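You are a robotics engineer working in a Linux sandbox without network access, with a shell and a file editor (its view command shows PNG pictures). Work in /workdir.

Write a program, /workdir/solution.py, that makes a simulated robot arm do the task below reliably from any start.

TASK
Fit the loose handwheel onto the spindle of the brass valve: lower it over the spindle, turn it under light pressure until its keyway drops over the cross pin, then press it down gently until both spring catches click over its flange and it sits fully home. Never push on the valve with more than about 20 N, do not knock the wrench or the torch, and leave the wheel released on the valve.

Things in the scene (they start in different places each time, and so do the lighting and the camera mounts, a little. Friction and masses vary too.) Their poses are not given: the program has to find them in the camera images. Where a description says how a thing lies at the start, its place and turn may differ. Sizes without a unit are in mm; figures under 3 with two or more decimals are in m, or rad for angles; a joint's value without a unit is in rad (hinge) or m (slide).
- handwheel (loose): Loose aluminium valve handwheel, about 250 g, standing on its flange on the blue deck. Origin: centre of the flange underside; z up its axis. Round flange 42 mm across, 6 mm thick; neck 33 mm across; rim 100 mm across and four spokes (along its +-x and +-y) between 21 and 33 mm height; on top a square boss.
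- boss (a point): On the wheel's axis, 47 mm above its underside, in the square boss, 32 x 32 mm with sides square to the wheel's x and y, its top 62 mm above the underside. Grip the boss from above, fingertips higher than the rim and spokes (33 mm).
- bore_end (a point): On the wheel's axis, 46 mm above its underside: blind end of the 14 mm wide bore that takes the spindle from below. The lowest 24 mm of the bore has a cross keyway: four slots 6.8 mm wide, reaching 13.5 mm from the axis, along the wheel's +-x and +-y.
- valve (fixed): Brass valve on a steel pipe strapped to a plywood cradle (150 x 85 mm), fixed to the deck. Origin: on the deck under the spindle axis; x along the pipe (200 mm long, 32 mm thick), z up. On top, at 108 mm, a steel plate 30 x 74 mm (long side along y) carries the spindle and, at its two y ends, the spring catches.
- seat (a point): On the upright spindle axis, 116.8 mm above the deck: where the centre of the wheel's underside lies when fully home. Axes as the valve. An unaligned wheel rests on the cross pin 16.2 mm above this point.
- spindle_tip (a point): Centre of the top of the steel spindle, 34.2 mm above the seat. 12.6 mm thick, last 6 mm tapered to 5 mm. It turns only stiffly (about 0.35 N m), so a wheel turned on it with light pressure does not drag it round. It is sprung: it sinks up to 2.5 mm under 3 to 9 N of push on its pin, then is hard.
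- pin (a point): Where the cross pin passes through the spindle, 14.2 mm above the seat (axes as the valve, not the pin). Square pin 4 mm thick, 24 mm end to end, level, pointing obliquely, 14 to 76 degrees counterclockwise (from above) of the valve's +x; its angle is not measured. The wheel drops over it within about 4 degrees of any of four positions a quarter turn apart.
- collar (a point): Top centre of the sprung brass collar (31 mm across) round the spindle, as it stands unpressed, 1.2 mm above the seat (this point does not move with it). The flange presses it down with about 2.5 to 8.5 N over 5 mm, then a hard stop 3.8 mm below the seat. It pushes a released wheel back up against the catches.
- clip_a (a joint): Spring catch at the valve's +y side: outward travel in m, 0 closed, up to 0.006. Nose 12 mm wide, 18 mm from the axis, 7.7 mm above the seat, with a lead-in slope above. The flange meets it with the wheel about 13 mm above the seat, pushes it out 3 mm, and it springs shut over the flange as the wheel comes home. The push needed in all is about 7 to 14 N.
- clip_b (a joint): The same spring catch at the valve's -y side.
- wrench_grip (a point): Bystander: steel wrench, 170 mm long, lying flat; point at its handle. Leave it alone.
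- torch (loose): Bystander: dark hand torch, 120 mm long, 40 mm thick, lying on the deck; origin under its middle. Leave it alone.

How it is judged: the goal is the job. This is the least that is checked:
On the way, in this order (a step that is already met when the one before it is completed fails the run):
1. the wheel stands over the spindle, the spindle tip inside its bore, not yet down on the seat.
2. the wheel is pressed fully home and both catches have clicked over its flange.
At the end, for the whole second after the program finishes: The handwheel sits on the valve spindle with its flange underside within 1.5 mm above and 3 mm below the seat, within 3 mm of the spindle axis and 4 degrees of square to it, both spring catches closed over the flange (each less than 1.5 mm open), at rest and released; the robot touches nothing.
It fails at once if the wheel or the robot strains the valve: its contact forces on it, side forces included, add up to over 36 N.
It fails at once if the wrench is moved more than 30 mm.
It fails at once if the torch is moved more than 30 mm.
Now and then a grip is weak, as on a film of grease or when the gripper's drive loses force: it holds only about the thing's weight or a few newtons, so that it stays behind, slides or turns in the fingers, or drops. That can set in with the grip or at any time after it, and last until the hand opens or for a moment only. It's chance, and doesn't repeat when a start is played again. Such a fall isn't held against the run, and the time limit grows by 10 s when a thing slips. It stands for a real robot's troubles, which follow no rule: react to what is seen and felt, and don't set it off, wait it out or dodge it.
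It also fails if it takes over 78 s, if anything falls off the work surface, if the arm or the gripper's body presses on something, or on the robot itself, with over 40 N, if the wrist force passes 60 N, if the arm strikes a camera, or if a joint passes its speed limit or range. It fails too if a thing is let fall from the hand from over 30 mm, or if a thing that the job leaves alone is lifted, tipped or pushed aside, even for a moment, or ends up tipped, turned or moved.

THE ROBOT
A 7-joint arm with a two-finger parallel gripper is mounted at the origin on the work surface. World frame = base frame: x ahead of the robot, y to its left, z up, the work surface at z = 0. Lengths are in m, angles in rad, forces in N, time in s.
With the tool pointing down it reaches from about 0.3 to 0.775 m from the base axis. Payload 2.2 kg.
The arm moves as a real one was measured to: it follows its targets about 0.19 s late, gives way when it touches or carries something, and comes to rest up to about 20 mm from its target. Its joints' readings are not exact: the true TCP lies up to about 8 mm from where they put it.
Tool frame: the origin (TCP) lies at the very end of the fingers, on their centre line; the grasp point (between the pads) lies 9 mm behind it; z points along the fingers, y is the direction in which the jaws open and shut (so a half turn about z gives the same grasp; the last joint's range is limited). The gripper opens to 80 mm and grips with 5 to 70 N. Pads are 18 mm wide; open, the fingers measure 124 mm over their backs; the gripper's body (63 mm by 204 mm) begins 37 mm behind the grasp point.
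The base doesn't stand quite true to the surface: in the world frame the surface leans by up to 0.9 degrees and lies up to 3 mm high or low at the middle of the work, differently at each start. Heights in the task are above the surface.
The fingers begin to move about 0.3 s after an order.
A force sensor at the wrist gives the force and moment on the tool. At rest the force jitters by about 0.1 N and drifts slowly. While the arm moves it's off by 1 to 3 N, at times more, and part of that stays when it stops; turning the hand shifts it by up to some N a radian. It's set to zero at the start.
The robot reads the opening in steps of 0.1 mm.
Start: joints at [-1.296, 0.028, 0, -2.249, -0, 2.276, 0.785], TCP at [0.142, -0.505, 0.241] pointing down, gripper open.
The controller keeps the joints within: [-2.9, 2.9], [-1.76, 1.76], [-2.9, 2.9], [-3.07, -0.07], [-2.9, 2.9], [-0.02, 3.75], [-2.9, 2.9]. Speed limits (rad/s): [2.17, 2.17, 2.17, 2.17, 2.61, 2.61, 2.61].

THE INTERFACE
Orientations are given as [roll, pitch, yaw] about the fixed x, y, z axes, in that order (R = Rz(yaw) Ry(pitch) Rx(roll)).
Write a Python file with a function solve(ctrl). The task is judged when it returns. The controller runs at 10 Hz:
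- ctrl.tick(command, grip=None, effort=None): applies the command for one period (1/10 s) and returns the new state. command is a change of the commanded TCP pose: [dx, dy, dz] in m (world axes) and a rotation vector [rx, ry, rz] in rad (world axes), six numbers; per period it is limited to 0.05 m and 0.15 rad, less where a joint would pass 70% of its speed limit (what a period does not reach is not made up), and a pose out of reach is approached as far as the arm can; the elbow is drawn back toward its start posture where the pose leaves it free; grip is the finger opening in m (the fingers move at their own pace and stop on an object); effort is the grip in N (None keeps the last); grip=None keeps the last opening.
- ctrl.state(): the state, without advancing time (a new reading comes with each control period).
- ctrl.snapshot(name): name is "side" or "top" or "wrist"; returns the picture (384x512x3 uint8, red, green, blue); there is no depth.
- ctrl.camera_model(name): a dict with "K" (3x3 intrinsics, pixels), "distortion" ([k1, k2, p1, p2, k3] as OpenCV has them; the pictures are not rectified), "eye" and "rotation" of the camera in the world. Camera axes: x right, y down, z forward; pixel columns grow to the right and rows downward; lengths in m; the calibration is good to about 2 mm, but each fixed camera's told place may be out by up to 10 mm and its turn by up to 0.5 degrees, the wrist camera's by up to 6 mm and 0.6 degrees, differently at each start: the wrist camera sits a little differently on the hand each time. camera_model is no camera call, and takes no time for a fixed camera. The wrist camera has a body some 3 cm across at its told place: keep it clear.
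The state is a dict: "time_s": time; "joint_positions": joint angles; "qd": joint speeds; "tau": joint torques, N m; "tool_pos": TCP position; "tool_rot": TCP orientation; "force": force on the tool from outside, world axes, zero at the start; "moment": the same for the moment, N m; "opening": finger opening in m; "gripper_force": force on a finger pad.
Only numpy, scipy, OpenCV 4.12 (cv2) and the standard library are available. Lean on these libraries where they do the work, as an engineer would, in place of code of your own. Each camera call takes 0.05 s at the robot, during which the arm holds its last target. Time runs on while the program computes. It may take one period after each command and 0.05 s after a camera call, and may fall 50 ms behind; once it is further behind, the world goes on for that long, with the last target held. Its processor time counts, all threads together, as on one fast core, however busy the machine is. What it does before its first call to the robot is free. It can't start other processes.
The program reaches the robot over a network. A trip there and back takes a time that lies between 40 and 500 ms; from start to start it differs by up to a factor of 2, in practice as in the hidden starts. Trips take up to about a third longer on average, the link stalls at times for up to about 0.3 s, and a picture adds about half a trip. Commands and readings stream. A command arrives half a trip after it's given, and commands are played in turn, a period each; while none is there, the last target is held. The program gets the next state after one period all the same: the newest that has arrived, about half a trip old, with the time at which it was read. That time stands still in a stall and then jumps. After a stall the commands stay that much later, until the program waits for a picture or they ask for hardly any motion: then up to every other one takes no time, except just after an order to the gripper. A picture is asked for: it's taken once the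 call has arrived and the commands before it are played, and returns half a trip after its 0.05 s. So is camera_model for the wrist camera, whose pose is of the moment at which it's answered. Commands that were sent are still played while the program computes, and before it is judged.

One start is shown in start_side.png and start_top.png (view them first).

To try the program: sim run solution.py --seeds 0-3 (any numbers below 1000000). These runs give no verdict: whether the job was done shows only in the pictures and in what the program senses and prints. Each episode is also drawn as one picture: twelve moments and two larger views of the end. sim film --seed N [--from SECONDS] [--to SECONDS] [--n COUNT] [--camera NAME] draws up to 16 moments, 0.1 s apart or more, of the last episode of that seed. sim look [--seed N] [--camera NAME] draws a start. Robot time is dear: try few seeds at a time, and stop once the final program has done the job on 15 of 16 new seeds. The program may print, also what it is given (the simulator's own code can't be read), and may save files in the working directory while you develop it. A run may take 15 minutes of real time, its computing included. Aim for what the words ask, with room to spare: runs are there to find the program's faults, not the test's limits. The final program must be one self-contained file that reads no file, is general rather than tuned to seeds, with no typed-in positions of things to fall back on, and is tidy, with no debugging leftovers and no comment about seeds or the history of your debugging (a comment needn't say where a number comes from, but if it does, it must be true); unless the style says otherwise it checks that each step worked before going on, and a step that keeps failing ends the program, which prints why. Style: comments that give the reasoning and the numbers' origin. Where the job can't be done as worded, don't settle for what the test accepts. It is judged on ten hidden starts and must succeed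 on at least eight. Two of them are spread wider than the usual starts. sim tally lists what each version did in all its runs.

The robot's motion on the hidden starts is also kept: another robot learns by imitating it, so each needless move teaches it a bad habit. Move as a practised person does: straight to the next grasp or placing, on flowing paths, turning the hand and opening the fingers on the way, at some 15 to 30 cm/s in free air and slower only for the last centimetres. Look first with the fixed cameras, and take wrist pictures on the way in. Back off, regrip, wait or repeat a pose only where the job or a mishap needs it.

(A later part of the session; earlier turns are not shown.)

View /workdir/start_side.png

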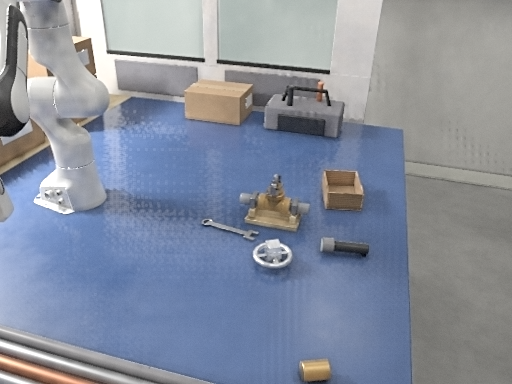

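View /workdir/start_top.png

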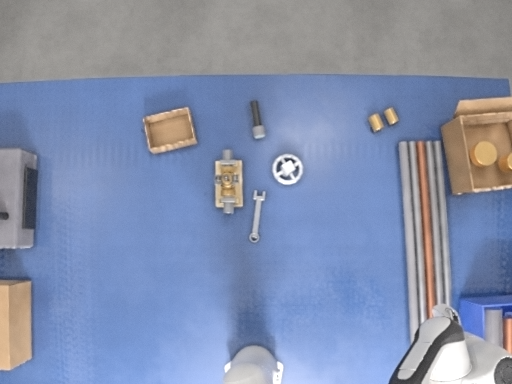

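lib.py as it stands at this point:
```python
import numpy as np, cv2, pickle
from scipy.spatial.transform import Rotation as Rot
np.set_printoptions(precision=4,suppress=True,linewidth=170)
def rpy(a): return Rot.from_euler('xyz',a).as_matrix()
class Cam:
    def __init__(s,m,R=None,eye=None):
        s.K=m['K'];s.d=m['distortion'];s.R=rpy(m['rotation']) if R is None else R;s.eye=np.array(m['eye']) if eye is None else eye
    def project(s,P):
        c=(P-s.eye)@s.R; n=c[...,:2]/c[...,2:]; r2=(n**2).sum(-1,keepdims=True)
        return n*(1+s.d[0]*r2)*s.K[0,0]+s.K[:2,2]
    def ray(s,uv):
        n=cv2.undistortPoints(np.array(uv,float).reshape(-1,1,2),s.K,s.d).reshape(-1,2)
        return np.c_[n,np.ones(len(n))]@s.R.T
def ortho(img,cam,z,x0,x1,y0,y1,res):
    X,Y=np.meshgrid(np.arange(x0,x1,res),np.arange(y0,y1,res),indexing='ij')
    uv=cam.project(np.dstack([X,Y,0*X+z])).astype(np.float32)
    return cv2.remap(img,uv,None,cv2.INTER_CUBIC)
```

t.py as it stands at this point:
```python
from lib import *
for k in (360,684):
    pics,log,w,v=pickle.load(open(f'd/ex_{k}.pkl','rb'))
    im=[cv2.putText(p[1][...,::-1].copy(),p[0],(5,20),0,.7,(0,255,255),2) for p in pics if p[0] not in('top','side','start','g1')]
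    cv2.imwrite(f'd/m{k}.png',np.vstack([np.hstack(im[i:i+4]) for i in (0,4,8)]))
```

```bash
cd /workdir; cat > t.py <<'E'
from lib import *
def down(yaw): return Rot.from_euler('xyz',[np.pi,0,yaw])
np.set_printoptions(precision=1,floatmode='fixed')
pics,log,w,v=pickle.load(open(f'd/ex_360.pkl','rb'))
for i,(c,s) in enumerate(log):
  if 112<i<172 or 250<i<335: print(i,'%.2f'%s['time_s'],c*1e3,s['tool_pos']*1e3,(Rot.from_euler('xyz',s['tool_rot'])*down(c[3]).inv()).as_rotvec()*1e3,s['force'],s['moment']*100,s['qd']*1e3)
p2,log,*_=pickle.load(open(f'd/ex_684.pkl','rb'))
for i,(c,s) in enumerate(log):
  if 152<i<180 or 370<i<388: print(i,'%.2f'%s['time_s'],c*1e3,s['tool_pos']*1e3,s['force'],s['opening'],s['gripper_force'])
P={p[0]:p[1] for p in pics};Q={p[0]:p[1] for p in p2}
z=lambda a:cv2.resize(a[...,::-1],None,fx=4,fy=4,interpolation=cv2.INTER_CUBIC)
cv2.imwrite('d/m.png',np.vstack([np.hstack([z(P['v0'][:220,200:400]),z(Q['v0'][:220,200:400])]),z(P['h0'][164:,90:490])]))
E
python3 t.py
```

View /workdir/d/m.png

```text
113 13.38 [537.3 119.1 203.2 389.5] [479.8  -6.6 209.9] [  -8.0    0.2 -281.4] [-3.8 -1.3 -0.7] [-6.1 15.8  3.4] [516.7 306.3 388.8 397.8  -1.1  -0.3   1.3]
114 13.47 [552.3 157.4 202.4 478.6] [494.9  37.5 211.2] [  -1.9   -9.4 -278.4] [-4.8 -1.6  0.8] [-3.3 15.8  3.5] [ 514.3  462.5  341.2  556.5 -128.5   -0.5    1.2]
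115 13.57 [565.4 191.0 201.6 556.6] [510.9  80.8 211.3] [   2.3  -20.2 -261.5] [-3.8 -2.3 -0.7] [-3.7 17.0  4.5] [ 502.3  587.3  268.9  681.1 -241.6   -4.6   -0.2]
116 13.68 [576.2 218.8 201.0 621.0] [526.2 122.0 210.2] [   5.7  -26.6 -236.0] [-3.2 -2.2  0.3] [-3.1 16.4  4.9] [ 486.4  660.3  192.3  790.6 -290.0 -148.9   -0.5]
117 13.78 [584.5 240.0 200.6 670.4] [540.1 159.6 208.3] [   7.1  -26.3 -204.5] [-3.9 -2.9  1.1] [-0.9 16.7  5.1] [ 460.8  674.2  113.2  846.1 -275.0 -230.1  -61.8]
118 13.88 [590.2 254.6 200.3 704.2] [552.9 192.3 206.4] [   8.6  -23.7 -165.2] [-4.4 -2.3 -0.5] [-0.5 15.6  5.5] [ 422.7  636.8   40.0  827.0 -218.3 -254.0 -139.1]
119 13.97 [593.4 263.0 200.1 723.8] [564.1 219.2 204.2] [  10.2  -20.5 -123.0] [-4.7 -2.6  2.0] [-1.9 14.6  6.1] [ 355.0  557.6   -0.2  743.6 -156.0 -240.3 -168.3]
120 14.07 [594.8 266.5 200.0 731.8] [573.4 240.2 202.0] [ 12.4 -17.0 -83.0] [-3.0 -2.2  0.9] [-3.3 13.5  5.4] [ 259.5  451.5   -0.7  608.3  -97.7 -200.8 -156.5]
121 14.18 [595.0 267.0 200.0 733.0] [580.2 255.3 199.9] [ 15.5 -13.4 -50.4] [-3.8 -2.3  0.1] [-2.7 13.2  5.9] [ 182.9  326.6  -17.7  443.4  -41.2 -144.9 -128.2]
122 14.28 [595.0 267.0 200.0 733.0] [585.3 264.2 198.3] [ 17.9 -10.9 -30.2] [-3.4 -3.4 -0.3] [-5.1 14.2  6.0] [ 148.9  199.0  -81.4  275.4    0.1  -85.8 -105.2]
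123 14.38 [595.0 267.0 200.0 733.0] [588.9 267.5 197.1] [ 17.0 -10.6 -19.9] [-3.4 -3.7  0.0] [-9.3 14.2  4.8] [ 112.9   92.1 -110.4  139.1   -0.1  -39.1  -70.0]
124 14.47 [595.0 267.0 200.0 733.0] [591.3 267.4 196.6] [ 13.9 -11.9 -15.2] [-3.5 -3.8 -0.1] [-12.3  14.1   5.3] [  89.5   25.5 -111.6   54.0    0.6  -15.5  -47.3]
125 14.57 [595.0 267.0 200.0 733.0] [592.6 266.3 196.7] [ 10.1 -14.0 -13.0] [-3.8 -4.1  0.0] [-14.0  16.3   5.2] [  83.6    1.7 -103.3   23.5    1.0   -6.0  -31.6]
126 14.68 [595.0 267.0 200.0 733.0] [593.5 265.6 196.8] [  6.4 -16.1 -11.3] [-3.6 -3.8 -0.3] [-12.8  15.9   4.8] [ 87.8  -0.3 -99.0  14.1  -0.8   0.1 -17.5]
127 14.78 [595.0 267.0 200.0 733.0] [594.0 265.2 196.6] [  2.8 -17.9  -9.8] [-3.5 -3.9 -0.0] [-12.2  16.7   4.8] [ 90.7   0.5 -95.9   8.5   0.1   1.1 -12.9]
128 15.20 [595.0 267.0 199.2 733.0] [594.3 265.7 196.0] [ -1.5 -18.9  -7.8] [-3.9 -4.0 -0.0] [-11.9  17.8   4.9] [ 4.5 -0.3 -3.3  1.8  2.1  0.1 -1.0]
129 15.30 [595.0 267.0 194.8 733.0] [594.3 265.6 196.0] [ -1.5 -19.0  -7.9] [-3.7 -3.9 -0.1] [-11.4  17.1   5.1] [ 1.7 -0.8 -4.6  1.1  3.4 -0.5 -2.6]
130 15.40 [595.0 267.0 185.3 733.0] [594.4 265.4 195.9] [ -1.3 -18.5  -8.1] [-3.8 -3.9 -0.0] [-11.6  17.8   5.4] [ 41.7   0.5 -52.5  -0.0  30.4  -1.3 -23.0]
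131 15.50 [595.0 267.0 171.4 733.0] [594.4 265.0 195.4] [ -2.0 -17.7  -8.3] [-3.6 -4.1  0.3] [-11.5  17.7   5.1] [ 73.6   9.1 -86.9   1.3  34.7   1.9 -24.2]
132 15.60 [595.0 267.0 155.0 733.0] [593.9 264.5 192.8] [ -4.6 -14.3  -8.4] [-3.4 -4.3  0.8] [-10.8  15.5   4.5] [ 87.4  61.2 -95.9  -0.3  22.8   2.2 -12.9]
133 15.70 [595.0 267.0 138.6 733.0] [592.6 263.9 185.9] [-10.2  -5.3  -8.3] [-3.8 -3.9  0.9] [-10.5  18.2   5.0] [  94.1  140.4 -100.0   -0.3    4.5   16.3   -0.2]
134 15.80 [595.0 267.0 124.7 733.0] [592.1 263.8 174.5] [-13.8   1.8  -8.1] [-3.6 -3.5  0.7] [-10.0  15.3   5.3] [  95.2  232.0 -105.3   -1.6   -0.5  201.8    0.8]
135 15.90 [595.0 267.0 115.2 733.0] [592.8 264.4 159.0] [-13.4   4.3  -7.9] [-3.2 -3.7  0.0] [-9.0 12.9  4.9] [  90.7  291.4 -108.5  -12.1   -0.5  292.1    0.4]
136 16.00 [595.0 267.0 110.8 733.0] [593.2 264.8 141.4] [-12.5   6.7  -8.0] [-3.7 -3.8  0.5] [-9.6 12.7  5.0] [  82.2  298.9 -101.7   -6.5    1.0  289.4    0.6]
137 16.10 [595.0 267.0 110.0 733.0] [593.3 264.8 125.3] [-12.3   9.2  -8.3] [-3.1 -3.9 -0.6] [-8.8 11.7  5.1] [ 70.9 248.2 -87.2   1.0  -0.4 230.6  -2.4]
138 16.20 [595.0 267.0 110.0 733.0] [593.0 264.6 113.4] [-13.0  11.2  -7.9] [-3.7 -4.3 -1.3] [-9.0 12.4  5.2] [ 58.8 153.8 -70.2   0.4   2.5 141.8  -4.1]
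139 16.30 [595.0 267.0 110.0 733.0] [592.7 264.4 107.3] [-13.9  12.4  -7.7] [-3.6 -4.3 -1.0] [-9.6 13.1  4.7] [ 51.4  54.0 -56.3   0.7  29.7  50.3 -19.4]
140 16.40 [595.0 267.0 110.0 733.0] [592.6 264.4 106.1] [-14.1  12.7  -7.6] [-4.1 -4.2  0.3] [-10.9  12.6   5.1] [ 46.7  -1.8 -46.4   0.3  42.8  15.8 -24.2]
141 16.50 [595.0 267.0 110.0 733.0] [592.7 264.7 106.0] [-13.4  12.2  -7.5] [-3.6 -3.7 -0.0] [-8.7 11.0  4.7] [ 43.6   2.2 -44.8  -1.2  41.2  13.9 -23.7]
142 16.60 [595.0 267.0 110.0 733.0] [592.7 264.9 105.9] [-13.2  12.1  -7.5] [-3.7 -3.9  0.0] [-8.7 12.7  4.9] [ 44.8  -1.3 -47.3   1.6  38.6   3.8 -24.4]
143 16.70 [595.0 267.0 110.0 733.0] [592.7 264.9 105.7] [-13.1  12.2  -7.5] [-3.7 -3.8 -0.1] [-9.2 13.1  5.3] [ 43.1  -0.3 -46.5   1.5  37.3   4.1 -23.3]
144 16.80 [595.5 267.4 110.9 733.0] [592.7 264.9 105.6] [-13.1  12.2  -7.5] [-3.6 -3.8  0.1] [-9.1 12.2  5.0] [ 40.6  -0.0 -44.9   1.3  35.9   3.9 -22.2]
145 16.90 [595.9 267.8 111.7 733.0] [592.7 264.9 105.5] [-13.1  12.2  -7.4] [-3.5 -3.7 -0.0] [-9.3 12.2  5.3] [ 39.8   0.8 -41.9  -0.1  32.9   3.4 -20.5]
146 17.00 [596.4 268.3 112.6 733.0] [592.7 264.9 105.3] [-13.1  12.4  -7.4] [-3.6 -4.0 -0.0] [-9.8 12.1  4.9] [ 37.0   0.7 -40.0   0.7  33.0   0.7 -19.2]
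147 17.10 [596.8 268.7 113.6 733.0] [592.8 265.1 105.4] [-13.0  12.3  -7.5] [-3.5 -3.7  0.1] [-10.3  12.5   5.3] [ 38.3   0.7 -37.5   8.9  30.7   0.2 -17.6]
148 17.20 [597.3 269.1 114.5 733.0] [593.2 265.5 105.8] [-12.5  11.3  -7.5] [-3.6 -4.1 -0.1] [-9.3 12.8  5.1] [ 37.8   0.8 -37.1  19.4  30.1   0.8 -16.5]
149 17.30 [597.7 269.4 115.3 733.0] [593.9 266.1 106.6] [-11.7   9.8  -7.5] [-4.0 -4.0 -0.1] [-9.9 13.0  4.6] [ 36.1  -0.6 -35.2  22.5  29.4   0.1 -16.1]
150 17.40 [597.9 269.5 116.0 733.0] [594.7 266.7 107.4] [-10.8   7.9  -7.5] [-4.0 -4.0 -0.0] [-11.0  13.3   4.9] [ 35.0   1.0 -34.1  22.5  27.8   0.7 -14.8]
151 17.50 [598.0 269.6 116.5 733.0] [595.4 267.2 108.1] [-10.0   6.3  -7.5] [-3.9 -4.1 -0.2] [-11.1  13.4   5.8] [ 33.9  -0.1 -33.2  19.7  26.7  -0.0 -14.6]
152 17.60 [597.9 269.6 116.9 733.0] [596.0 267.6 108.8] [-9.3  4.9 -7.4] [-3.8 -3.9 -0.6] [-10.7  13.9   5.5] [ 30.2   1.3 -30.6  17.7  25.7   1.7 -15.1]
153 17.70 [597.7 269.4 117.2 733.0] [596.5 267.9 109.2] [-8.9  3.9 -7.4] [-3.9 -3.8 -0.2] [-10.3  14.0   5.2] [ 28.9   0.9 -29.3  10.9  23.2  -0.6 -14.5]
154 17.80 [597.4 269.2 117.3 733.0] [596.8 268.1 109.5] [-8.6  3.2 -7.4] [-3.8 -3.5 -0.0] [-9.4 14.9  5.1] [ 26.1   0.1 -28.1   7.1  23.4  -0.1 -15.0]
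155 17.90 [597.0 269.0 117.4 733.0] [596.9 268.1 109.6] [-8.5  3.1 -7.5] [-3.9 -3.6 -0.1] [-9.3 14.3  5.4] [ 25.0   0.9 -27.2   1.7  20.9  -0.3 -13.7]
156 18.00 [596.6 268.8 117.5 733.0] [596.9 268.1 109.5] [-8.6  3.2 -7.4] [-3.7 -3.6 -0.0] [-9.8 14.5  5.1] [ 23.4  -0.3 -26.4   0.2  21.4  -0.3 -13.2]
157 18.10 [596.2 268.6 117.6 733.0] [597.0 268.0 109.6] [-8.6  3.2 -7.4] [-3.7 -3.8 -0.2] [-9.5 14.4  5.0] [ 21.3  -2.2 -25.5  -0.5  20.0   1.1 -13.0]
158 18.20 [595.8 268.4 117.7 733.0] [597.0 268.0 109.7] [-8.6  3.2 -7.5] [-3.8 -3.8 -0.3] [-9.9 14.1  5.4] [ 21.5  -2.9 -23.8  -0.8  18.9   0.8 -13.2]
159 18.62 [595.8 268.4 117.1 733.0] [597.2 268.0 110.2] [-8.6  2.4 -7.3] [-3.8 -3.9 -0.3] [-10.1  14.6   4.6] [ 0.5 -0.4 -0.3  0.1  0.6 -1.0 -0.1]
160 18.73 [595.8 268.4 113.9 733.0] [597.2 268.0 110.2] [-8.6  2.4 -7.4] [-3.8 -3.8 -0.1] [-10.4  14.3   4.9] [ 1.2  0.1 -1.4  0.2  0.8  1.2 -1.3]
161 18.82 [595.8 268.4 107.1 733.0] [597.2 268.0 110.2] [-8.5  2.4 -7.4] [-3.6 -3.9 -0.1] [-10.6  14.3   4.9] [  8.9   0.5 -12.5  -1.6  10.2   0.3  -8.0]
162 18.93 [595.8 268.4  97.0 733.0] [597.2 267.9 110.2] [-8.6  2.5 -7.5] [-3.6 -4.0 -0.1] [-10.3  13.0   5.2] [ 19.1   0.4 -21.9  -0.3  13.0   0.4  -9.4]
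163 19.02 [595.8 268.4  85.2 733.0] [597.2 267.7 109.9] [-9.2  2.7 -7.6] [-3.5 -4.1  0.2] [-10.9  12.1   4.8] [ 23.3   8.9 -25.9  -4.5  12.5   1.2  -6.2]
164 19.12 [595.8 268.4  73.3 733.0] [596.3 267.3 107.3] [-11.0   5.8  -7.6] [-4.0 -4.3  1.0] [-10.6  15.3   5.1] [ 24.1  68.2 -25.0 -13.3  11.8  47.3  -4.4]
165 19.23 [595.8 268.4  63.3 733.0] [595.4 267.1 100.4] [-11.6   7.4  -7.5] [-4.1 -3.6  1.3] [-10.0  12.9   4.5] [ 22.7 152.1 -26.0 -16.8   5.6 164.0  -1.0]
166 19.32 [595.8 268.4  56.4 733.0] [594.7 266.9  89.3] [-11.6   8.1  -7.4] [-3.6 -4.2 -0.0] [-9.8 13.4  5.1] [ 21.8 221.6 -26.2   0.6   2.7 212.2   0.2]
167 19.43 [595.8 268.4  53.2 733.0] [593.9 266.6  76.2] [-11.6   9.2  -7.3] [-3.6 -3.6 -0.5] [-8.7 12.1  5.0] [ 18.2 230.4 -24.6  -0.7   1.2 215.5  -2.3]
168 19.52 [595.8 268.4  52.7 733.0] [592.8 266.0  64.1] [-11.9  10.8  -7.2] [-3.7 -4.3 -0.5] [-9.6 13.1  4.7] [ 14.4 188.8 -21.8   0.2   4.7 173.4  -4.6]
169 19.62 [595.8 268.4  52.7 733.0] [591.7 265.5  55.3] [-12.3  12.3  -7.2] [-3.7 -3.5 -0.7] [-9.0 13.8  4.7] [ 12.7 115.6 -17.5   1.0   7.4 104.6  -5.8]
170 19.73 [595.8 268.4  52.7 733.0] [591.2 265.2  50.8] [-12.5  13.2  -7.2] [-4.0 -3.9 -0.4] [-8.8 13.5  5.4] [ 12.0  38.9 -14.6   0.4  10.5  34.8  -7.0]
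171 19.82 [595.8 268.4  52.7 733.0] [591.1 265.1  50.1] [-12.6  13.4  -7.3] [-3.9 -4.0  0.1] [-10.2  12.8   4.6] [ 10.4   0.0 -11.1   5.4  15.0   3.7  -6.6]
251 29.45 [ 448.8  -77.2  229.4 -349.1] [439.6 -74.9 224.2] [-4.8 21.4 25.0] [-3.1 -0.7 -2.8] [0.1 5.1 1.3] [-1.3  0.5  0.3 -0.6  0.7  1.4 -0.1]
252 29.55 [ 449.6  -84.2  228.4 -349.1] [439.6 -75.0 224.2] [-4.8 21.5 24.8] [-2.9 -0.7 -3.0] [1.9 4.3 2.1] [-3.2 -0.8  0.5 -0.1  0.2  0.0 -0.1]
253 29.65 [ 450.8  -94.5  226.8 -349.1] [439.6 -75.7 224.3] [-4.8 21.3 23.3] [-2.8 -0.4 -3.3] [5.0 4.2 1.5] [-32.0   0.3   0.7   4.2   0.4   0.8   0.2]
254 29.75 [ 452.2 -106.7  225.0 -349.1] [439.6 -78.2 224.4] [-4.9 21.0 17.8] [-2.9  0.4 -2.5] [6.7 5.3 2.0] [-80.5  20.7  -0.0  22.5   0.6   1.4  -0.4]
255 29.85 [ 453.6 -118.8  223.2 -349.1] [439.9 -83.3 224.1] [-5.1 20.9  6.9] [-2.6  0.3 -3.2] [6.9 5.5 0.7] [-139.4   58.8   -0.1   48.7    0.1   15.8  -22.1]
256 29.95 [ 454.7 -129.1  221.6 -349.1] [440.8 -91.4 223.4] [-5.2 20.1 -0.7] [-2.8  0.4 -3.2] [8.9 5.1 1.9] [-153.3  103.7  -53.3   78.9    1.1   35.0 -162.6]
257 30.05 [ 455.6 -136.1  220.6 -349.1] [ 441.9 -102.5  221.9] [-4.7 19.5 -3.8] [-2.6 -0.3 -3.0] [3.9 4.2 1.9] [-154.6  138.6 -104.8  104.7   -0.5   39.5 -235.9]
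258 30.15 [ 455.9 -139.4  220.1 -349.1] [ 443.0 -114.9  220.1] [-4.2 19.6 -5.8] [-3.5 -1.1 -2.5] [-2.5  4.1  2.3] [-150.1  153.8 -102.9  117.5    1.0   32.3 -236.4]
259 30.15 [ 456.0 -140.0  220.0 -349.1] [ 443.0 -114.9  220.1] [-4.2 19.6 -5.8] [-3.5 -1.1 -2.5] [-2.5  4.1  2.3] [-150.1  153.8 -102.9  117.5    1.0   32.3 -236.4]
260 30.35 [ 456.0 -140.0  220.0 -349.1] [ 445.2 -133.7  216.4] [-4.4 22.1 -8.1] [-2.5 -1.3 -3.6] [-8.9  3.3  2.5] [ -91.2  107.0  -14.8   83.4   -0.6    9.9 -100.5]
261 30.45 [ 456.0 -140.0  220.0 -349.1] [ 446.2 -137.1  215.2] [-4.7 23.8 -8.5] [-2.8 -1.3 -3.0] [-6.7  3.3  1.8] [-23.6  59.6  -0.0  46.1  -0.7   0.1 -23.0]
262 30.55 [ 456.0 -140.0  220.0 -349.1] [ 446.9 -137.6  214.7] [-4.8 24.7 -8.4] [-2.7 -1.2 -2.9] [-0.5  2.3  1.9] [-0.7 22.8 -3.5 19.6  0.5 -0.6 -1.8]
263 30.65 [ 456.0 -140.0  220.0 -349.1] [ 447.3 -137.8  214.6] [-5.0 24.7 -8.3] [-2.7 -0.7 -2.8] [0.1 3.3 1.8] [ 0.3  0.8  0.4  5.0 -0.2 -1.1 -1.4]
264 30.75 [ 456.0 -140.0  220.0 -349.1] [ 447.4 -137.8  214.7] [-5.0 24.4 -8.2] [-3.0 -0.5 -2.6] [0.9 3.4 1.8] [-0.5 -0.4 -0.8  2.9  0.0  0.7 -1.3]
265 30.85 [ 456.0 -140.0  220.0 -349.1] [ 447.5 -137.9  214.8] [-5.1 24.2 -8.1] [-2.6 -0.5 -2.6] [1.3 2.9 1.1] [-2.2 -0.2  0.5  0.6  0.1 -0.0 -3.3]
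266 30.95 [ 457.7 -140.4  221.0 -349.1] [ 447.4 -138.1  214.8] [-5.1 24.2 -8.1] [-3.0 -0.7 -2.4] [0.6 4.2 1.3] [-14.6  -0.7   7.4   0.4  -0.6   0.5  -5.7]
267 31.05 [ 459.4 -140.8  222.1 -349.1] [ 447.3 -138.3  214.8] [-5.2 24.3 -8.2] [-2.9 -0.6 -2.8] [0.1 4.0 1.7] [-28.7   0.5  23.9  -0.8  -0.5  -0.3  -2.8]
268 31.15 [ 461.2 -141.1  223.1 -349.1] [ 447.3 -138.5  214.8] [-5.4 24.3 -8.2] [-2.8 -0.8 -2.6] [-0.1  3.6  2.2] [-32.1  -0.3  30.4  -0.3  -0.3  -0.0  -1.0]
269 31.25 [ 462.9 -141.4  224.1 -349.1] [ 447.4 -138.6  215.0] [-5.7 24.0 -8.2] [-2.7 -0.6 -3.2] [0.8 5.7 1.5] [-30.2   1.5  32.2   8.8  -0.9  -0.2   0.6]
270 31.35 [ 464.6 -141.7  225.2 -349.1] [ 448.3 -138.8  215.8] [-6.6 22.2 -7.9] [-2.9 -0.7 -2.9] [1.3 5.5 1.2] [-28.8   7.8  32.2  32.4  -0.3  -0.7  -0.2]
271 31.45 [ 466.2 -142.0  226.0 -349.1] [ 450.0 -139.2  216.9] [-7.8 19.5 -7.6] [-3.0 -0.8 -2.6] [0.8 5.2 2.3] [-28.4  17.9  29.5  48.6  -0.2  -0.7  -0.1]
272 31.55 [ 467.4 -142.1  226.6 -349.1] [ 452.0 -139.7  218.0] [-9.0 16.8 -7.4] [-2.8 -0.7 -2.5] [1.7 5.9 1.8] [-26.1  26.3  31.3  55.7   0.7   0.4  -1.1]
273 31.65 [ 468.2 -142.2  227.0 -349.1] [ 454.1 -140.2  218.9] [-10.3  14.3  -7.0] [-2.8 -0.7 -2.7] [1.6 6.4 2.0] [-25.7  31.9  29.8  56.7   0.5  -0.7  -0.4]
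274 31.75 [ 468.6 -142.2  227.2 -349.1] [ 456.1 -140.7  219.7] [-11.4  12.2  -6.7] [-3.0 -0.3 -2.7] [1.2 5.6 2.1] [-24.9  34.8  27.3  57.3   1.5  -0.5  -0.3]
275 31.85 [ 468.5 -142.1  227.3 -349.1] [ 458.0 -141.1  220.3] [-12.3  10.4  -6.5] [-2.8 -0.2 -2.8] [2.1 5.7 1.6] [-22.3  34.1  26.8  50.5   3.6  -0.7   1.1]
276 31.95 [ 468.1 -141.8  227.2 -349.1] [ 459.7 -141.4  220.8] [-12.8   8.9  -6.4] [-3.1 -0.6 -2.9] [2.1 6.3 1.6] [-21.9  28.0  25.4  42.5   3.6   0.3  -0.5]
277 32.05 [ 467.4 -141.6  227.1 -349.1] [ 460.9 -141.6  221.0] [-13.2   8.0  -6.3] [-2.8 -0.6 -2.7] [2.7 6.3 1.6] [-22.2  21.2  25.1  28.4   3.2  -0.1   0.2]
278 32.15 [ 466.4 -141.2  226.9 -349.1] [ 461.7 -141.7  221.1] [-13.4   7.6  -6.2] [-2.7 -0.8 -2.5] [2.1 6.3 1.3] [-20.7  13.5  25.1  14.3   1.6  -1.2   0.4]
279 32.25 [ 465.3 -140.9  226.7 -349.1] [ 462.0 -141.7  221.1] [-13.4   7.5  -6.2] [-2.7 -0.7 -3.0] [2.2 6.7 2.3] [-21.5   3.4  22.1  -0.4   1.1   0.9  -0.8]
280 32.35 [ 464.1 -140.6  226.5 -349.1] [ 462.0 -141.6  221.0] [-13.5   7.7  -6.0] [-3.1 -0.6 -2.9] [2.2 7.3 1.9] [-19.9  -1.3  21.0  -1.3   0.8   0.0  -0.1]
281 32.91 [ 464.1 -140.6  226.5 -348.8] [ 462.0 -141.6  221.0] [-13.8   7.7  -6.4] [-3.0 -0.7 -2.8] [2.4 7.7 1.5] [-1.1 -0.2  0.3  0.8 -0.5  0.5  0.0]
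282 33.01 [ 464.1 -140.6  226.5 -347.3] [ 462.0 -141.6  221.1] [-13.8   7.7  -7.9] [-3.2 -0.8 -2.8] [3.1 7.8 2.2] [-1.3 -0.4 -0.4 -1.5 -1.7 -0.7  0.1]
283 33.11 [ 464.1 -140.6  226.5 -343.4] [ 462.0 -141.6  221.0] [-13.9   7.7 -11.7] [-3.1 -0.7 -2.6] [2.4 7.9 2.5] [-10.2   0.2   9.9  -0.6   0.1  -0.6   0.8]
284 33.21 [ 464.1 -140.6  226.5 -336.2] [ 462.0 -141.6  221.0] [-14.0   7.7 -18.8] [-2.8 -0.5 -2.7] [2.3 7.6 2.0] [-15.3   0.1  16.0  -0.3  -1.1  -0.1  -4.5]
285 33.31 [ 464.1 -140.6  226.5 -325.0] [ 462.0 -141.5  221.0] [-14.1   7.7 -28.1] [-2.8 -0.5 -2.8] [3.0 6.9 1.3] [-15.5   0.6  14.9  -0.0   0.5  -0.3 -28.2]
286 33.41 [ 464.1 -140.6  226.5 -309.1] [ 462.0 -141.5  221.0] [-14.1   7.6 -39.6] [-2.7 -0.7 -2.8] [2.4 7.9 1.7] [-13.3  -1.2  13.9   0.1   0.5   0.4 -58.3]
287 33.51 [ 464.1 -140.6  226.5 -288.3] [ 462.0 -141.5  221.1] [-14.1   7.4 -52.8] [-3.1 -0.5 -2.7] [3.2 8.5 1.6] [-12.6  -0.3  11.5   0.1   1.4   0.4 -96.6]
288 33.61 [ 464.1 -140.6  226.5 -262.2] [ 462.0 -141.5  221.1] [-14.1   7.3 -67.2] [-2.7 -0.7 -2.7] [2.0 7.4 1.1] [ -11.7   -0.0   10.1   -1.2    1.1    0.8 -140.3]
289 33.71 [ 464.1 -140.6  226.5 -230.7] [ 462.0 -141.6  221.1] [-14.1   7.1 -82.6] [-2.8 -0.8 -2.7] [1.6 8.1 1.1] [  -8.1    0.4    8.8    0.7    2.7    0.4 -186.7]
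290 33.81 [ 464.1 -140.6  226.5 -193.8] [ 462.0 -141.6  221.1] [-14.0   7.0 -98.4] [-2.5 -0.9 -2.5] [1.4 8.3 1.4] [  -5.8   -0.5    5.9   -0.6    1.1    0.0 -238.1]
291 33.91 [ 464.1 -140.6  226.5 -151.6] [ 462.0 -141.6  221.1] [ -13.9    6.9 -114.2] [-2.8 -1.3 -2.5] [1.2 8.6 1.0] [  -4.5    0.0    3.4   -0.9    2.4   -0.6 -290.4]
292 34.01 [ 464.1 -140.6  226.5 -104.4] [ 462.0 -141.6  221.0] [ -13.8    6.8 -129.8] [-3.0 -1.2 -2.4] [1.3 8.6 1.7] [  -3.0   -0.6    3.1   -1.1    1.9    1.3 -343.4]
293 34.11 [ 464.1 -140.6  226.5  -52.5] [ 462.0 -141.7  221.0] [ -13.7    6.6 -144.8] [-3.2 -0.9 -2.5] [0.8 9.0 1.8] [  -0.8    0.6    0.5   -0.1    2.8   -0.1 -397.1]
294 34.21 [ 464.1 -140.6  226.5    3.7] [ 462.0 -141.7  221.1] [ -13.6    6.5 -158.9] [-3.5 -1.2 -2.9] [ 0.1 10.3  2.2] [   0.4    0.2    0.4   -0.1    2.8    1.4 -447.2]
295 34.31 [ 464.1 -140.6  226.5   63.7] [ 462.0 -141.7  221.1] [ -13.4    6.4 -171.9] [-3.5 -1.3 -3.2] [-0.5  9.5  1.9] [   0.1    0.6   -0.4   -1.1    3.3   -0.2 -496.0]
296 34.41 [ 464.1 -140.6  226.5  127.1] [ 462.0 -141.6  221.0] [ -13.3    6.3 -183.6] [-3.5 -1.6 -2.8] [-0.9 10.4  2.3] [   0.1    0.4   -0.8    0.5    3.4   -1.1 -540.7]
297 34.51 [ 464.1 -140.6  226.5  193.1] [ 462.0 -141.6  221.1] [ -13.1    6.1 -193.6] [-3.5 -1.5 -2.4] [-0.9 11.7  2.8] [   0.1   -0.4    0.5    0.5    3.0   -1.8 -579.3]
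298 34.61 [ 464.1 -140.6  226.5  261.2] [ 462.0 -141.6  221.0] [ -12.9    6.1 -202.0] [-4.0 -2.1 -2.8] [-2.3 10.8  2.7] [   0.5    0.9    0.3    0.2    2.8    0.8 -616.5]
299 34.71 [ 464.1 -140.6  226.5  330.7] [ 462.0 -141.6  221.1] [ -12.8    5.9 -208.5] [-3.8 -2.2 -2.8] [-2.6 12.2  3.1] [  -0.1    0.5   -0.4    0.3    3.3   -0.7 -646.4]
300 34.81 [ 464.1 -140.6  226.5  400.9] [ 462.0 -141.5  221.0] [ -12.6    5.9 -213.0] [-3.5 -1.7 -2.8] [-3.2 12.2  2.8] [  -0.7    0.4    1.0    0.1    3.3    0.5 -669.2]
301 34.91 [ 464.1 -140.6  226.5  471.1] [ 462.0 -141.5  221.1] [ -12.4    5.8 -215.5] [-4.2 -2.0 -2.7] [-5.2 12.8  2.5] [   0.1    0.5   -0.2    0.5    2.8   -0.4 -686.8]
302 35.01 [ 464.1 -140.6  226.5  540.6] [ 462.0 -141.5  221.1] [ -12.2    5.8 -216.0] [-3.7 -2.7 -3.3] [-5.5 12.7  4.0] [   0.2    0.2    0.4    1.1    2.0   -0.3 -697.0]
303 35.11 [ 464.1 -140.6  226.5  608.7] [ 462.0 -141.5  221.0] [ -12.1    5.8 -214.4] [-3.2 -3.0 -2.9] [-6.1 13.0  3.9] [  -0.2   -1.2    0.2    0.3    2.7   -0.4 -699.6]
304 35.21 [ 464.1 -140.6  226.5  674.8] [ 462.0 -141.5  221.0] [ -11.9    5.8 -210.7] [-3.8 -3.0 -2.6] [-7.5 13.4  3.8] [   1.3   -0.2    0.6   -0.2    1.8   -0.7 -696.5]
305 35.31 [ 464.1 -140.6  226.5  738.1] [ 462.0 -141.4  221.1] [ -11.7    5.8 -205.1] [-4.6 -3.1 -1.9] [-7.7 13.6  4.9] [  -0.1    1.2   -0.7   -0.6    1.2    1.0 -685.6]
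306 35.41 [ 464.1 -140.6  226.5  798.2] [ 462.0 -141.4  221.0] [ -11.6    5.8 -197.6] [-4.0 -3.4 -3.1] [-10.2  13.2   4.7] [  -0.5   -0.5    0.5   -1.0    0.9    0.2 -669.8]
307 35.51 [ 464.1 -140.6  226.5  854.4] [ 462.0 -141.4  221.1] [ -11.4    5.9 -188.2] [-3.9 -3.9 -2.3] [-10.7  13.2   5.4] [  -0.7    0.3    0.7    0.1    1.8   -0.1 -645.7]
308 35.61 [ 464.1 -140.6  226.5  906.3] [ 462.0 -141.4  221.0] [ -11.3    5.9 -177.2] [-3.9 -3.9 -2.7] [-11.2  13.0   5.7] [  -0.8   -0.2   -0.2    0.3    0.7    0.5 -615.8]
309 35.71 [ 464.1 -140.6  226.5  953.5] [ 462.0 -141.4  221.1] [ -11.2    5.9 -164.9] [-4.0 -3.9 -2.9] [-11.8  14.0   4.9] [   0.7    0.1   -0.1    0.1   -0.2   -0.2 -579.1]
310 35.81 [ 464.1 -140.6  226.5  995.7] [ 462.0 -141.4  221.1] [ -11.1    6.0 -151.2] [-3.1 -3.5 -3.1] [-12.8  14.4   5.9] [  -0.5    0.1   -0.7    0.6    0.5   -0.8 -539.0]
311 35.91 [ 464.1 -140.6  226.5 1032.5] [ 462.0 -141.4  221.1] [ -11.0    6.1 -136.7] [-3.5 -4.6 -2.9] [-13.5  12.9   5.8] [  -0.3    0.8   -0.3   -0.1    1.4   -0.1 -493.7]
312 36.01 [ 464.1 -140.6  226.5 1064.1] [ 462.0 -141.4  221.1] [ -10.9    6.2 -121.2] [-3.4 -4.4 -2.5] [-13.3  13.5   6.1] [  -0.2    0.5    1.7    0.0    1.6   -0.3 -446.0]
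313 36.11 [ 464.1 -140.6  226.5 1090.2] [ 462.0 -141.4  221.0] [ -10.8    6.3 -105.5] [-3.6 -4.6 -2.8] [-14.1  12.8   5.8] [  -0.4    0.1    0.3   -0.6    0.9   -0.1 -395.1]
314 36.21 [ 464.1 -140.6  226.5 1111.0] [ 462.0 -141.4  221.0] [-10.8   6.3 -89.8] [-3.5 -5.2 -3.1] [-14.8  12.3   5.5] [   0.1    1.2   -0.2   -0.6    2.1   -1.6 -342.6]
315 36.31 [ 464.1 -140.6  226.5 1126.9] [ 462.1 -141.3  221.0] [-10.7   6.4 -74.1] [-3.4 -5.0 -2.8] [-15.0  12.7   6.3] [  -0.9    0.1   -0.2   -0.8   -0.7   -0.8 -288.7]
316 36.41 [ 464.1 -140.6  226.5 1138.1] [ 462.0 -141.4  221.1] [-10.7   6.5 -59.4] [-3.5 -4.4 -3.4] [-15.3  12.4   6.5] [  -0.2   -0.3   -0.6   -0.2   -0.0    1.3 -235.1]
317 36.51 [ 464.1 -140.6  226.5 1145.3] [ 462.0 -141.4  221.1] [-10.6   6.6 -45.7] [-2.9 -5.0 -2.9] [-15.7  11.8   5.7] [   0.5    0.9    0.0   -0.1    0.2    0.0 -185.7]
318 36.61 [ 464.1 -140.6  226.5 1149.2] [ 462.0 -141.4  221.1] [-10.6   6.6 -33.7] [-3.2 -4.8 -3.0] [-15.4  12.8   5.8] [  -0.3    1.0   -0.0   -0.7   -0.2   -0.0 -136.9]
319 36.71 [ 464.1 -140.6  226.5 1150.7] [ 462.0 -141.4  221.0] [-10.5   6.7 -23.8] [-3.4 -4.9 -3.0] [-15.6  12.5   6.6] [  0.2  -0.3   0.2   0.1   0.3   1.0 -93.9]
320 36.81 [ 464.1 -140.6  226.5 1150.9] [ 462.0 -141.4  221.1] [-10.5   6.7 -16.4] [-3.1 -5.1 -2.8] [-15.6  12.3   6.5] [  0.8   0.7  -0.0  -0.4   0.5  -0.2 -59.6]
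321 36.91 [ 464.1 -140.6  226.5 1150.9] [ 462.1 -141.3  221.1] [-10.5   6.8 -12.0] [-2.8 -4.9 -2.9] [-16.7  11.8   5.6] [ -0.9   0.5   1.8  -0.1  -0.1  -1.5 -30.2]
322 37.01 [ 464.1 -140.6  226.5 1150.9] [ 462.1 -141.2  221.0] [-10.5   6.8  -9.8] [-2.8 -4.9 -2.9] [-17.0  11.4   5.9] [ -8.2  -0.4  10.1   0.3  -0.5   0.1 -11.4]
323 37.11 [ 464.1 -140.6  226.5 1150.9] [ 462.1 -141.1  221.1] [-10.6   6.8  -8.9] [-3.1 -5.1 -2.9] [-16.2  11.8   6.3] [-11.5   0.4  12.5   1.0   0.4  -0.2  -3.7]
324 37.21 [ 464.1 -140.6  226.5 1150.9] [ 462.1 -141.1  221.1] [-10.7   6.8  -8.5] [-2.9 -5.1 -3.0] [-16.3  11.2   6.0] [-11.6   0.5  12.3  -0.3   0.1  -1.7  -1.4]
325 37.31 [ 464.1 -140.6  226.5 1150.9] [ 462.1 -141.1  221.0] [-10.7   6.8  -8.3] [-2.9 -5.1 -2.7] [-16.0  12.2   5.6] [-11.9   1.0  12.1  -0.1  -0.1   1.5  -1.3]
326 37.41 [ 464.1 -140.6  226.5 1150.9] [ 462.1 -141.1  221.1] [-10.7   6.8  -8.3] [-2.9 -4.9 -2.8] [-16.6  11.7   6.4] [-11.6  -0.6  11.1   0.6   1.8  -0.7  -1.2]
327 37.83 [ 464.2 -140.1  226.5 1150.5] [ 462.1 -141.2  221.1] [-10.7   6.8  -7.8] [-3.0 -5.0 -2.7] [-16.4  11.7   6.5] [-1.1 -0.3  0.6  0.7 -0.2 -0.1 -0.4]
328 37.93 [ 465.2 -137.1  226.5 1147.4] [ 462.1 -141.2  221.1] [-10.7   6.8  -4.7] [-3.1 -5.2 -2.8] [-17.1  11.8   6.0] [-1.2 -0.8  0.1 -0.3 -0.3 -0.0  0.2]
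329 38.03 [ 467.6 -129.7  226.5 1139.8] [ 462.2 -141.0  221.1] [-10.6   6.8   2.9] [-3.1 -5.0 -2.9] [-17.9  12.1   5.7] [-4.1 -0.3  9.2 -0.8  3.5 -0.6  1.0]
330 38.13 [ 471.7 -117.0  226.7 1126.7] [ 462.4 -140.2  221.1] [-10.0   6.7  17.0] [-3.5 -5.6 -2.8] [-22.0  12.8   5.6] [-1.0  0.1 30.6  0.0 16.9  1.0  0.1]
331 38.23 [ 477.6  -98.4  226.8 1107.7] [ 463.3 -137.2  221.1] [-8.2  6.2 39.7] [-3.2 -6.0 -2.5] [-25.1  13.1   6.0] [-1.4  0.7 88.3 -0.3 41.7  0.3 -0.4]
332 38.33 [ 485.4  -74.1  227.0 1082.8] [ 465.1 -130.9  221.1] [-5.6  5.4 67.0] [-3.0 -5.9 -2.6] [-27.5  14.0   7.2] [ -0.1  -0.8 176.3  -1.0  37.8   0.2 192.8]
333 38.43 [ 494.9  -44.7  227.3 1052.7] [ 468.1 -119.6  221.1] [-4.9  5.2 86.9] [-3.2 -7.3 -2.5] [-33.7  14.1   6.8] [ 71.4   1.2 239.4  -0.4  19.3   0.4 444.4]
334 38.53 [ 505.6  -11.2  227.6 1018.3] [ 472.6 -101.3  221.0] [ -5.2   5.2 102.8] [-3.8 -6.4 -2.2] [-32.6  18.0   6.9] [192.6  18.4 276.3  22.8  12.7  -0.8 671.3]
153 18.38 [ 534.1 -171.7  114.4  418.9] [ 529.8 -170.6  110.0] [0.2 3.4 0.3] 0.080442 0.0
154 18.48 [ 533.9 -171.7  114.4  418.9] [ 530.3 -170.6  110.4] [0.0 3.1 0.1] 0.080442 0.0
155 18.58 [ 533.6 -171.8  114.3  418.9] [ 530.6 -170.7  110.6] [0.2 3.2 0.0] 0.080442 0.0
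156 18.68 [ 533.3 -171.9  114.2  418.9] [ 530.7 -170.8  110.7] [0.4 3.2 0.1] 0.080442 0.0
157 18.78 [ 533.0 -171.9  114.1  418.9] [ 530.7 -170.9  110.7] [ 0.0  3.2 -0.0] 0.080442 0.0
158 18.88 [ 532.7 -171.9  113.9  418.9] [ 530.6 -171.0  110.6] [0.3 3.1 0.1] 0.080442 0.0
159 19.40 [ 532.7 -171.9  113.4  418.9] [ 530.5 -171.3  110.6] [0.4 3.0 0.0] 0.080442 0.0
160 19.50 [ 532.7 -171.9  110.2  418.9] [ 530.5 -171.2  110.6] [0.2 3.1 0.2] 0.080442 0.0
161 19.60 [ 532.7 -171.9  103.3  418.9] [ 530.6 -171.2  110.6] [0.3 3.0 0.1] 0.080442 0.0
162 19.70 [ 532.7 -171.9   93.3  418.9] [ 530.6 -171.1  110.6] [0.2 2.9 0.2] 0.080442 0.0
163 19.80 [ 532.7 -171.9   81.4  418.9] [ 530.5 -171.0  110.3] [0.6 2.7 0.5] 0.080442 0.0
164 19.90 [ 532.7 -171.9   69.6  418.9] [ 530.0 -170.8  108.0] [0.1 3.3 0.5] 0.080442 0.0
165 20.00 [ 532.7 -171.9   59.5  418.9] [ 529.9 -170.9  101.8] [0.2 3.2 0.7] 0.080442 0.0
166 20.10 [ 532.7 -171.9   52.7  418.9] [ 529.6 -170.9   91.6] [ 0.0  3.7 -0.0] 0.080442 0.0
167 20.20 [ 532.7 -171.9   49.5  418.9] [ 528.7 -170.8   78.9] [0.1 4.1 0.7] 0.080442 0.0
168 20.30 [ 532.7 -171.9   48.9  418.9] [ 527.3 -170.4   66.3] [ 0.1  3.1 -0.8] 0.080442 0.0
169 20.40 [ 532.7 -171.9   48.9  418.9] [ 530.3 -173.2   65.4] [-1.7  2.6  8.6] 0.080442 4.3359225441963645
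170 20.50 [ 532.7 -171.9   48.9  418.9] [ 530.1 -174.0   65.3] [-1.1  3.1  8.6] 0.080442 4.266138027305715
171 20.60 [ 532.7 -171.9   48.9  418.9] [ 530.2 -173.7   65.3] [-1.6  3.1  9.1] 0.080442 4.494973320979625
172 20.70 [ 532.7 -171.9   48.9  418.9] [ 530.3 -173.5   65.4] [-1.5  2.9  9.7] 0.080442 4.615579789242474
173 20.80 [ 532.7 -171.9   48.9  418.9] [ 530.3 -173.5   65.3] [-1.5  2.7  9.4] 0.080442 4.560958321817452
174 20.90 [ 532.7 -171.9   48.9  418.9] [ 530.3 -173.6   65.4] [-1.5  2.5  9.4] 0.080442 4.583077505958499
175 21.43 [ 532.7 -171.9   48.9  418.9] [ 530.4 -173.6   65.4] [-1.4  2.8  9.6] 0.080442 4.649055022891844
176 21.52 [ 532.7 -171.9   48.9  418.9] [ 530.4 -173.6   65.4] [-1.5  2.8  9.6] 0.080442 4.6524294548726175
177 21.62 [ 532.7 -171.9   48.9  418.9] [ 530.4 -173.6   65.4] [-1.6  2.7  9.4] 0.080442 4.662460224208189
178 21.73 [ 532.7 -171.9   48.9  418.9] [ 530.4 -173.6   65.4] [-1.7  2.5  9.7] 0.080442 4.683501295221504
179 21.82 [ 532.7 -171.9   48.9  418.9] [ 530.4 -173.7   65.4] [-1.8  2.8  9.9] 0.078351 4.751505104068201
371 43.55 [ 532.7 -171.9   51.1  418.9] [ 525.6 -171.8   64.9] [-24.6  11.2  79.2] 0.000492 46.02245318485075
372 43.65 [ 532.7 -171.9   50.9  418.9] [ 527.3 -172.4   65.2] [-2.1  3.6  9.1] 0.000492 4.015836470935028
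373 43.75 [ 532.7 -171.9   50.9  418.9] [ 527.6 -172.7   65.2] [-2.5  3.9  9.2] 0.000492 4.515609505469911
374 43.85 [ 532.7 -171.9   50.9  418.9] [ 527.7 -172.7   65.2] [-2.7  4.1 10.8] 0.000492 5.325226022352281
375 43.95 [ 532.7 -171.9   50.9  418.9] [ 527.8 -172.7   65.2] [-2.4  3.7  9.8] 0.000492 4.953339591884287
376 44.05 [ 532.7 -171.9   50.9  418.9] [ 527.8 -172.6   65.2] [-2.6  3.7  9.6] 0.000492 4.610901174382889
377 44.15 [ 532.7 -171.9   50.9  418.9] [ 527.9 -172.7   65.2] [-2.7  4.0 10.4] 0.000492 5.076469701875794
378 44.25 [ 532.7 -171.9   50.9  418.9] [ 527.9 -172.7   65.2] [-3.0  3.8 10.7] 0.000492 5.295616107209753
379 44.35 [ 532.7 -171.9   50.9  418.9] [ 528.0 -172.7   65.2] [-3.3  3.9 10.9] 0.000492 5.423971044019709
380 44.45 [ 532.7 -171.9   50.9  418.9] [ 528.1 -172.7   65.2] [-2.5  3.5  9.4] 0.000492 4.668645685014781
381 44.55 [ 532.7 -171.9   50.9  418.9] [ 528.1 -172.7   65.2] [-2.5  3.6  9.7] 0.000492 4.829312806396047
382 44.65 [ 532.7 -171.9   50.9  418.9] [ 528.1 -172.7   65.2] [-2.7  3.6 10.4] 0.000492 5.180526252148354
383 44.75 [ 532.7 -171.9   50.9  418.9] [ 528.3 -172.6   65.3] [-1.8  4.5  9.6] 0.0025830000000000002 4.780258197724834
384 44.85 [ 532.7 -171.9   50.9  418.9] [ 529.1 -171.0   65.4] [-1.6  4.7 10.1] 0.011316000000000001 5.021854528449694
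385 44.95 [ 532.7 -171.9   50.9  418.9] [ 529.9 -169.4   65.5] [-1.7  5.3 10.1] 0.021033000000000003 5.027647681126837
386 45.05 [ 532.7 -171.9   50.9  418.9] [ 530.5 -168.4   65.6] [-1.1  5.4  9.3] 0.031119 4.668636846909067
```

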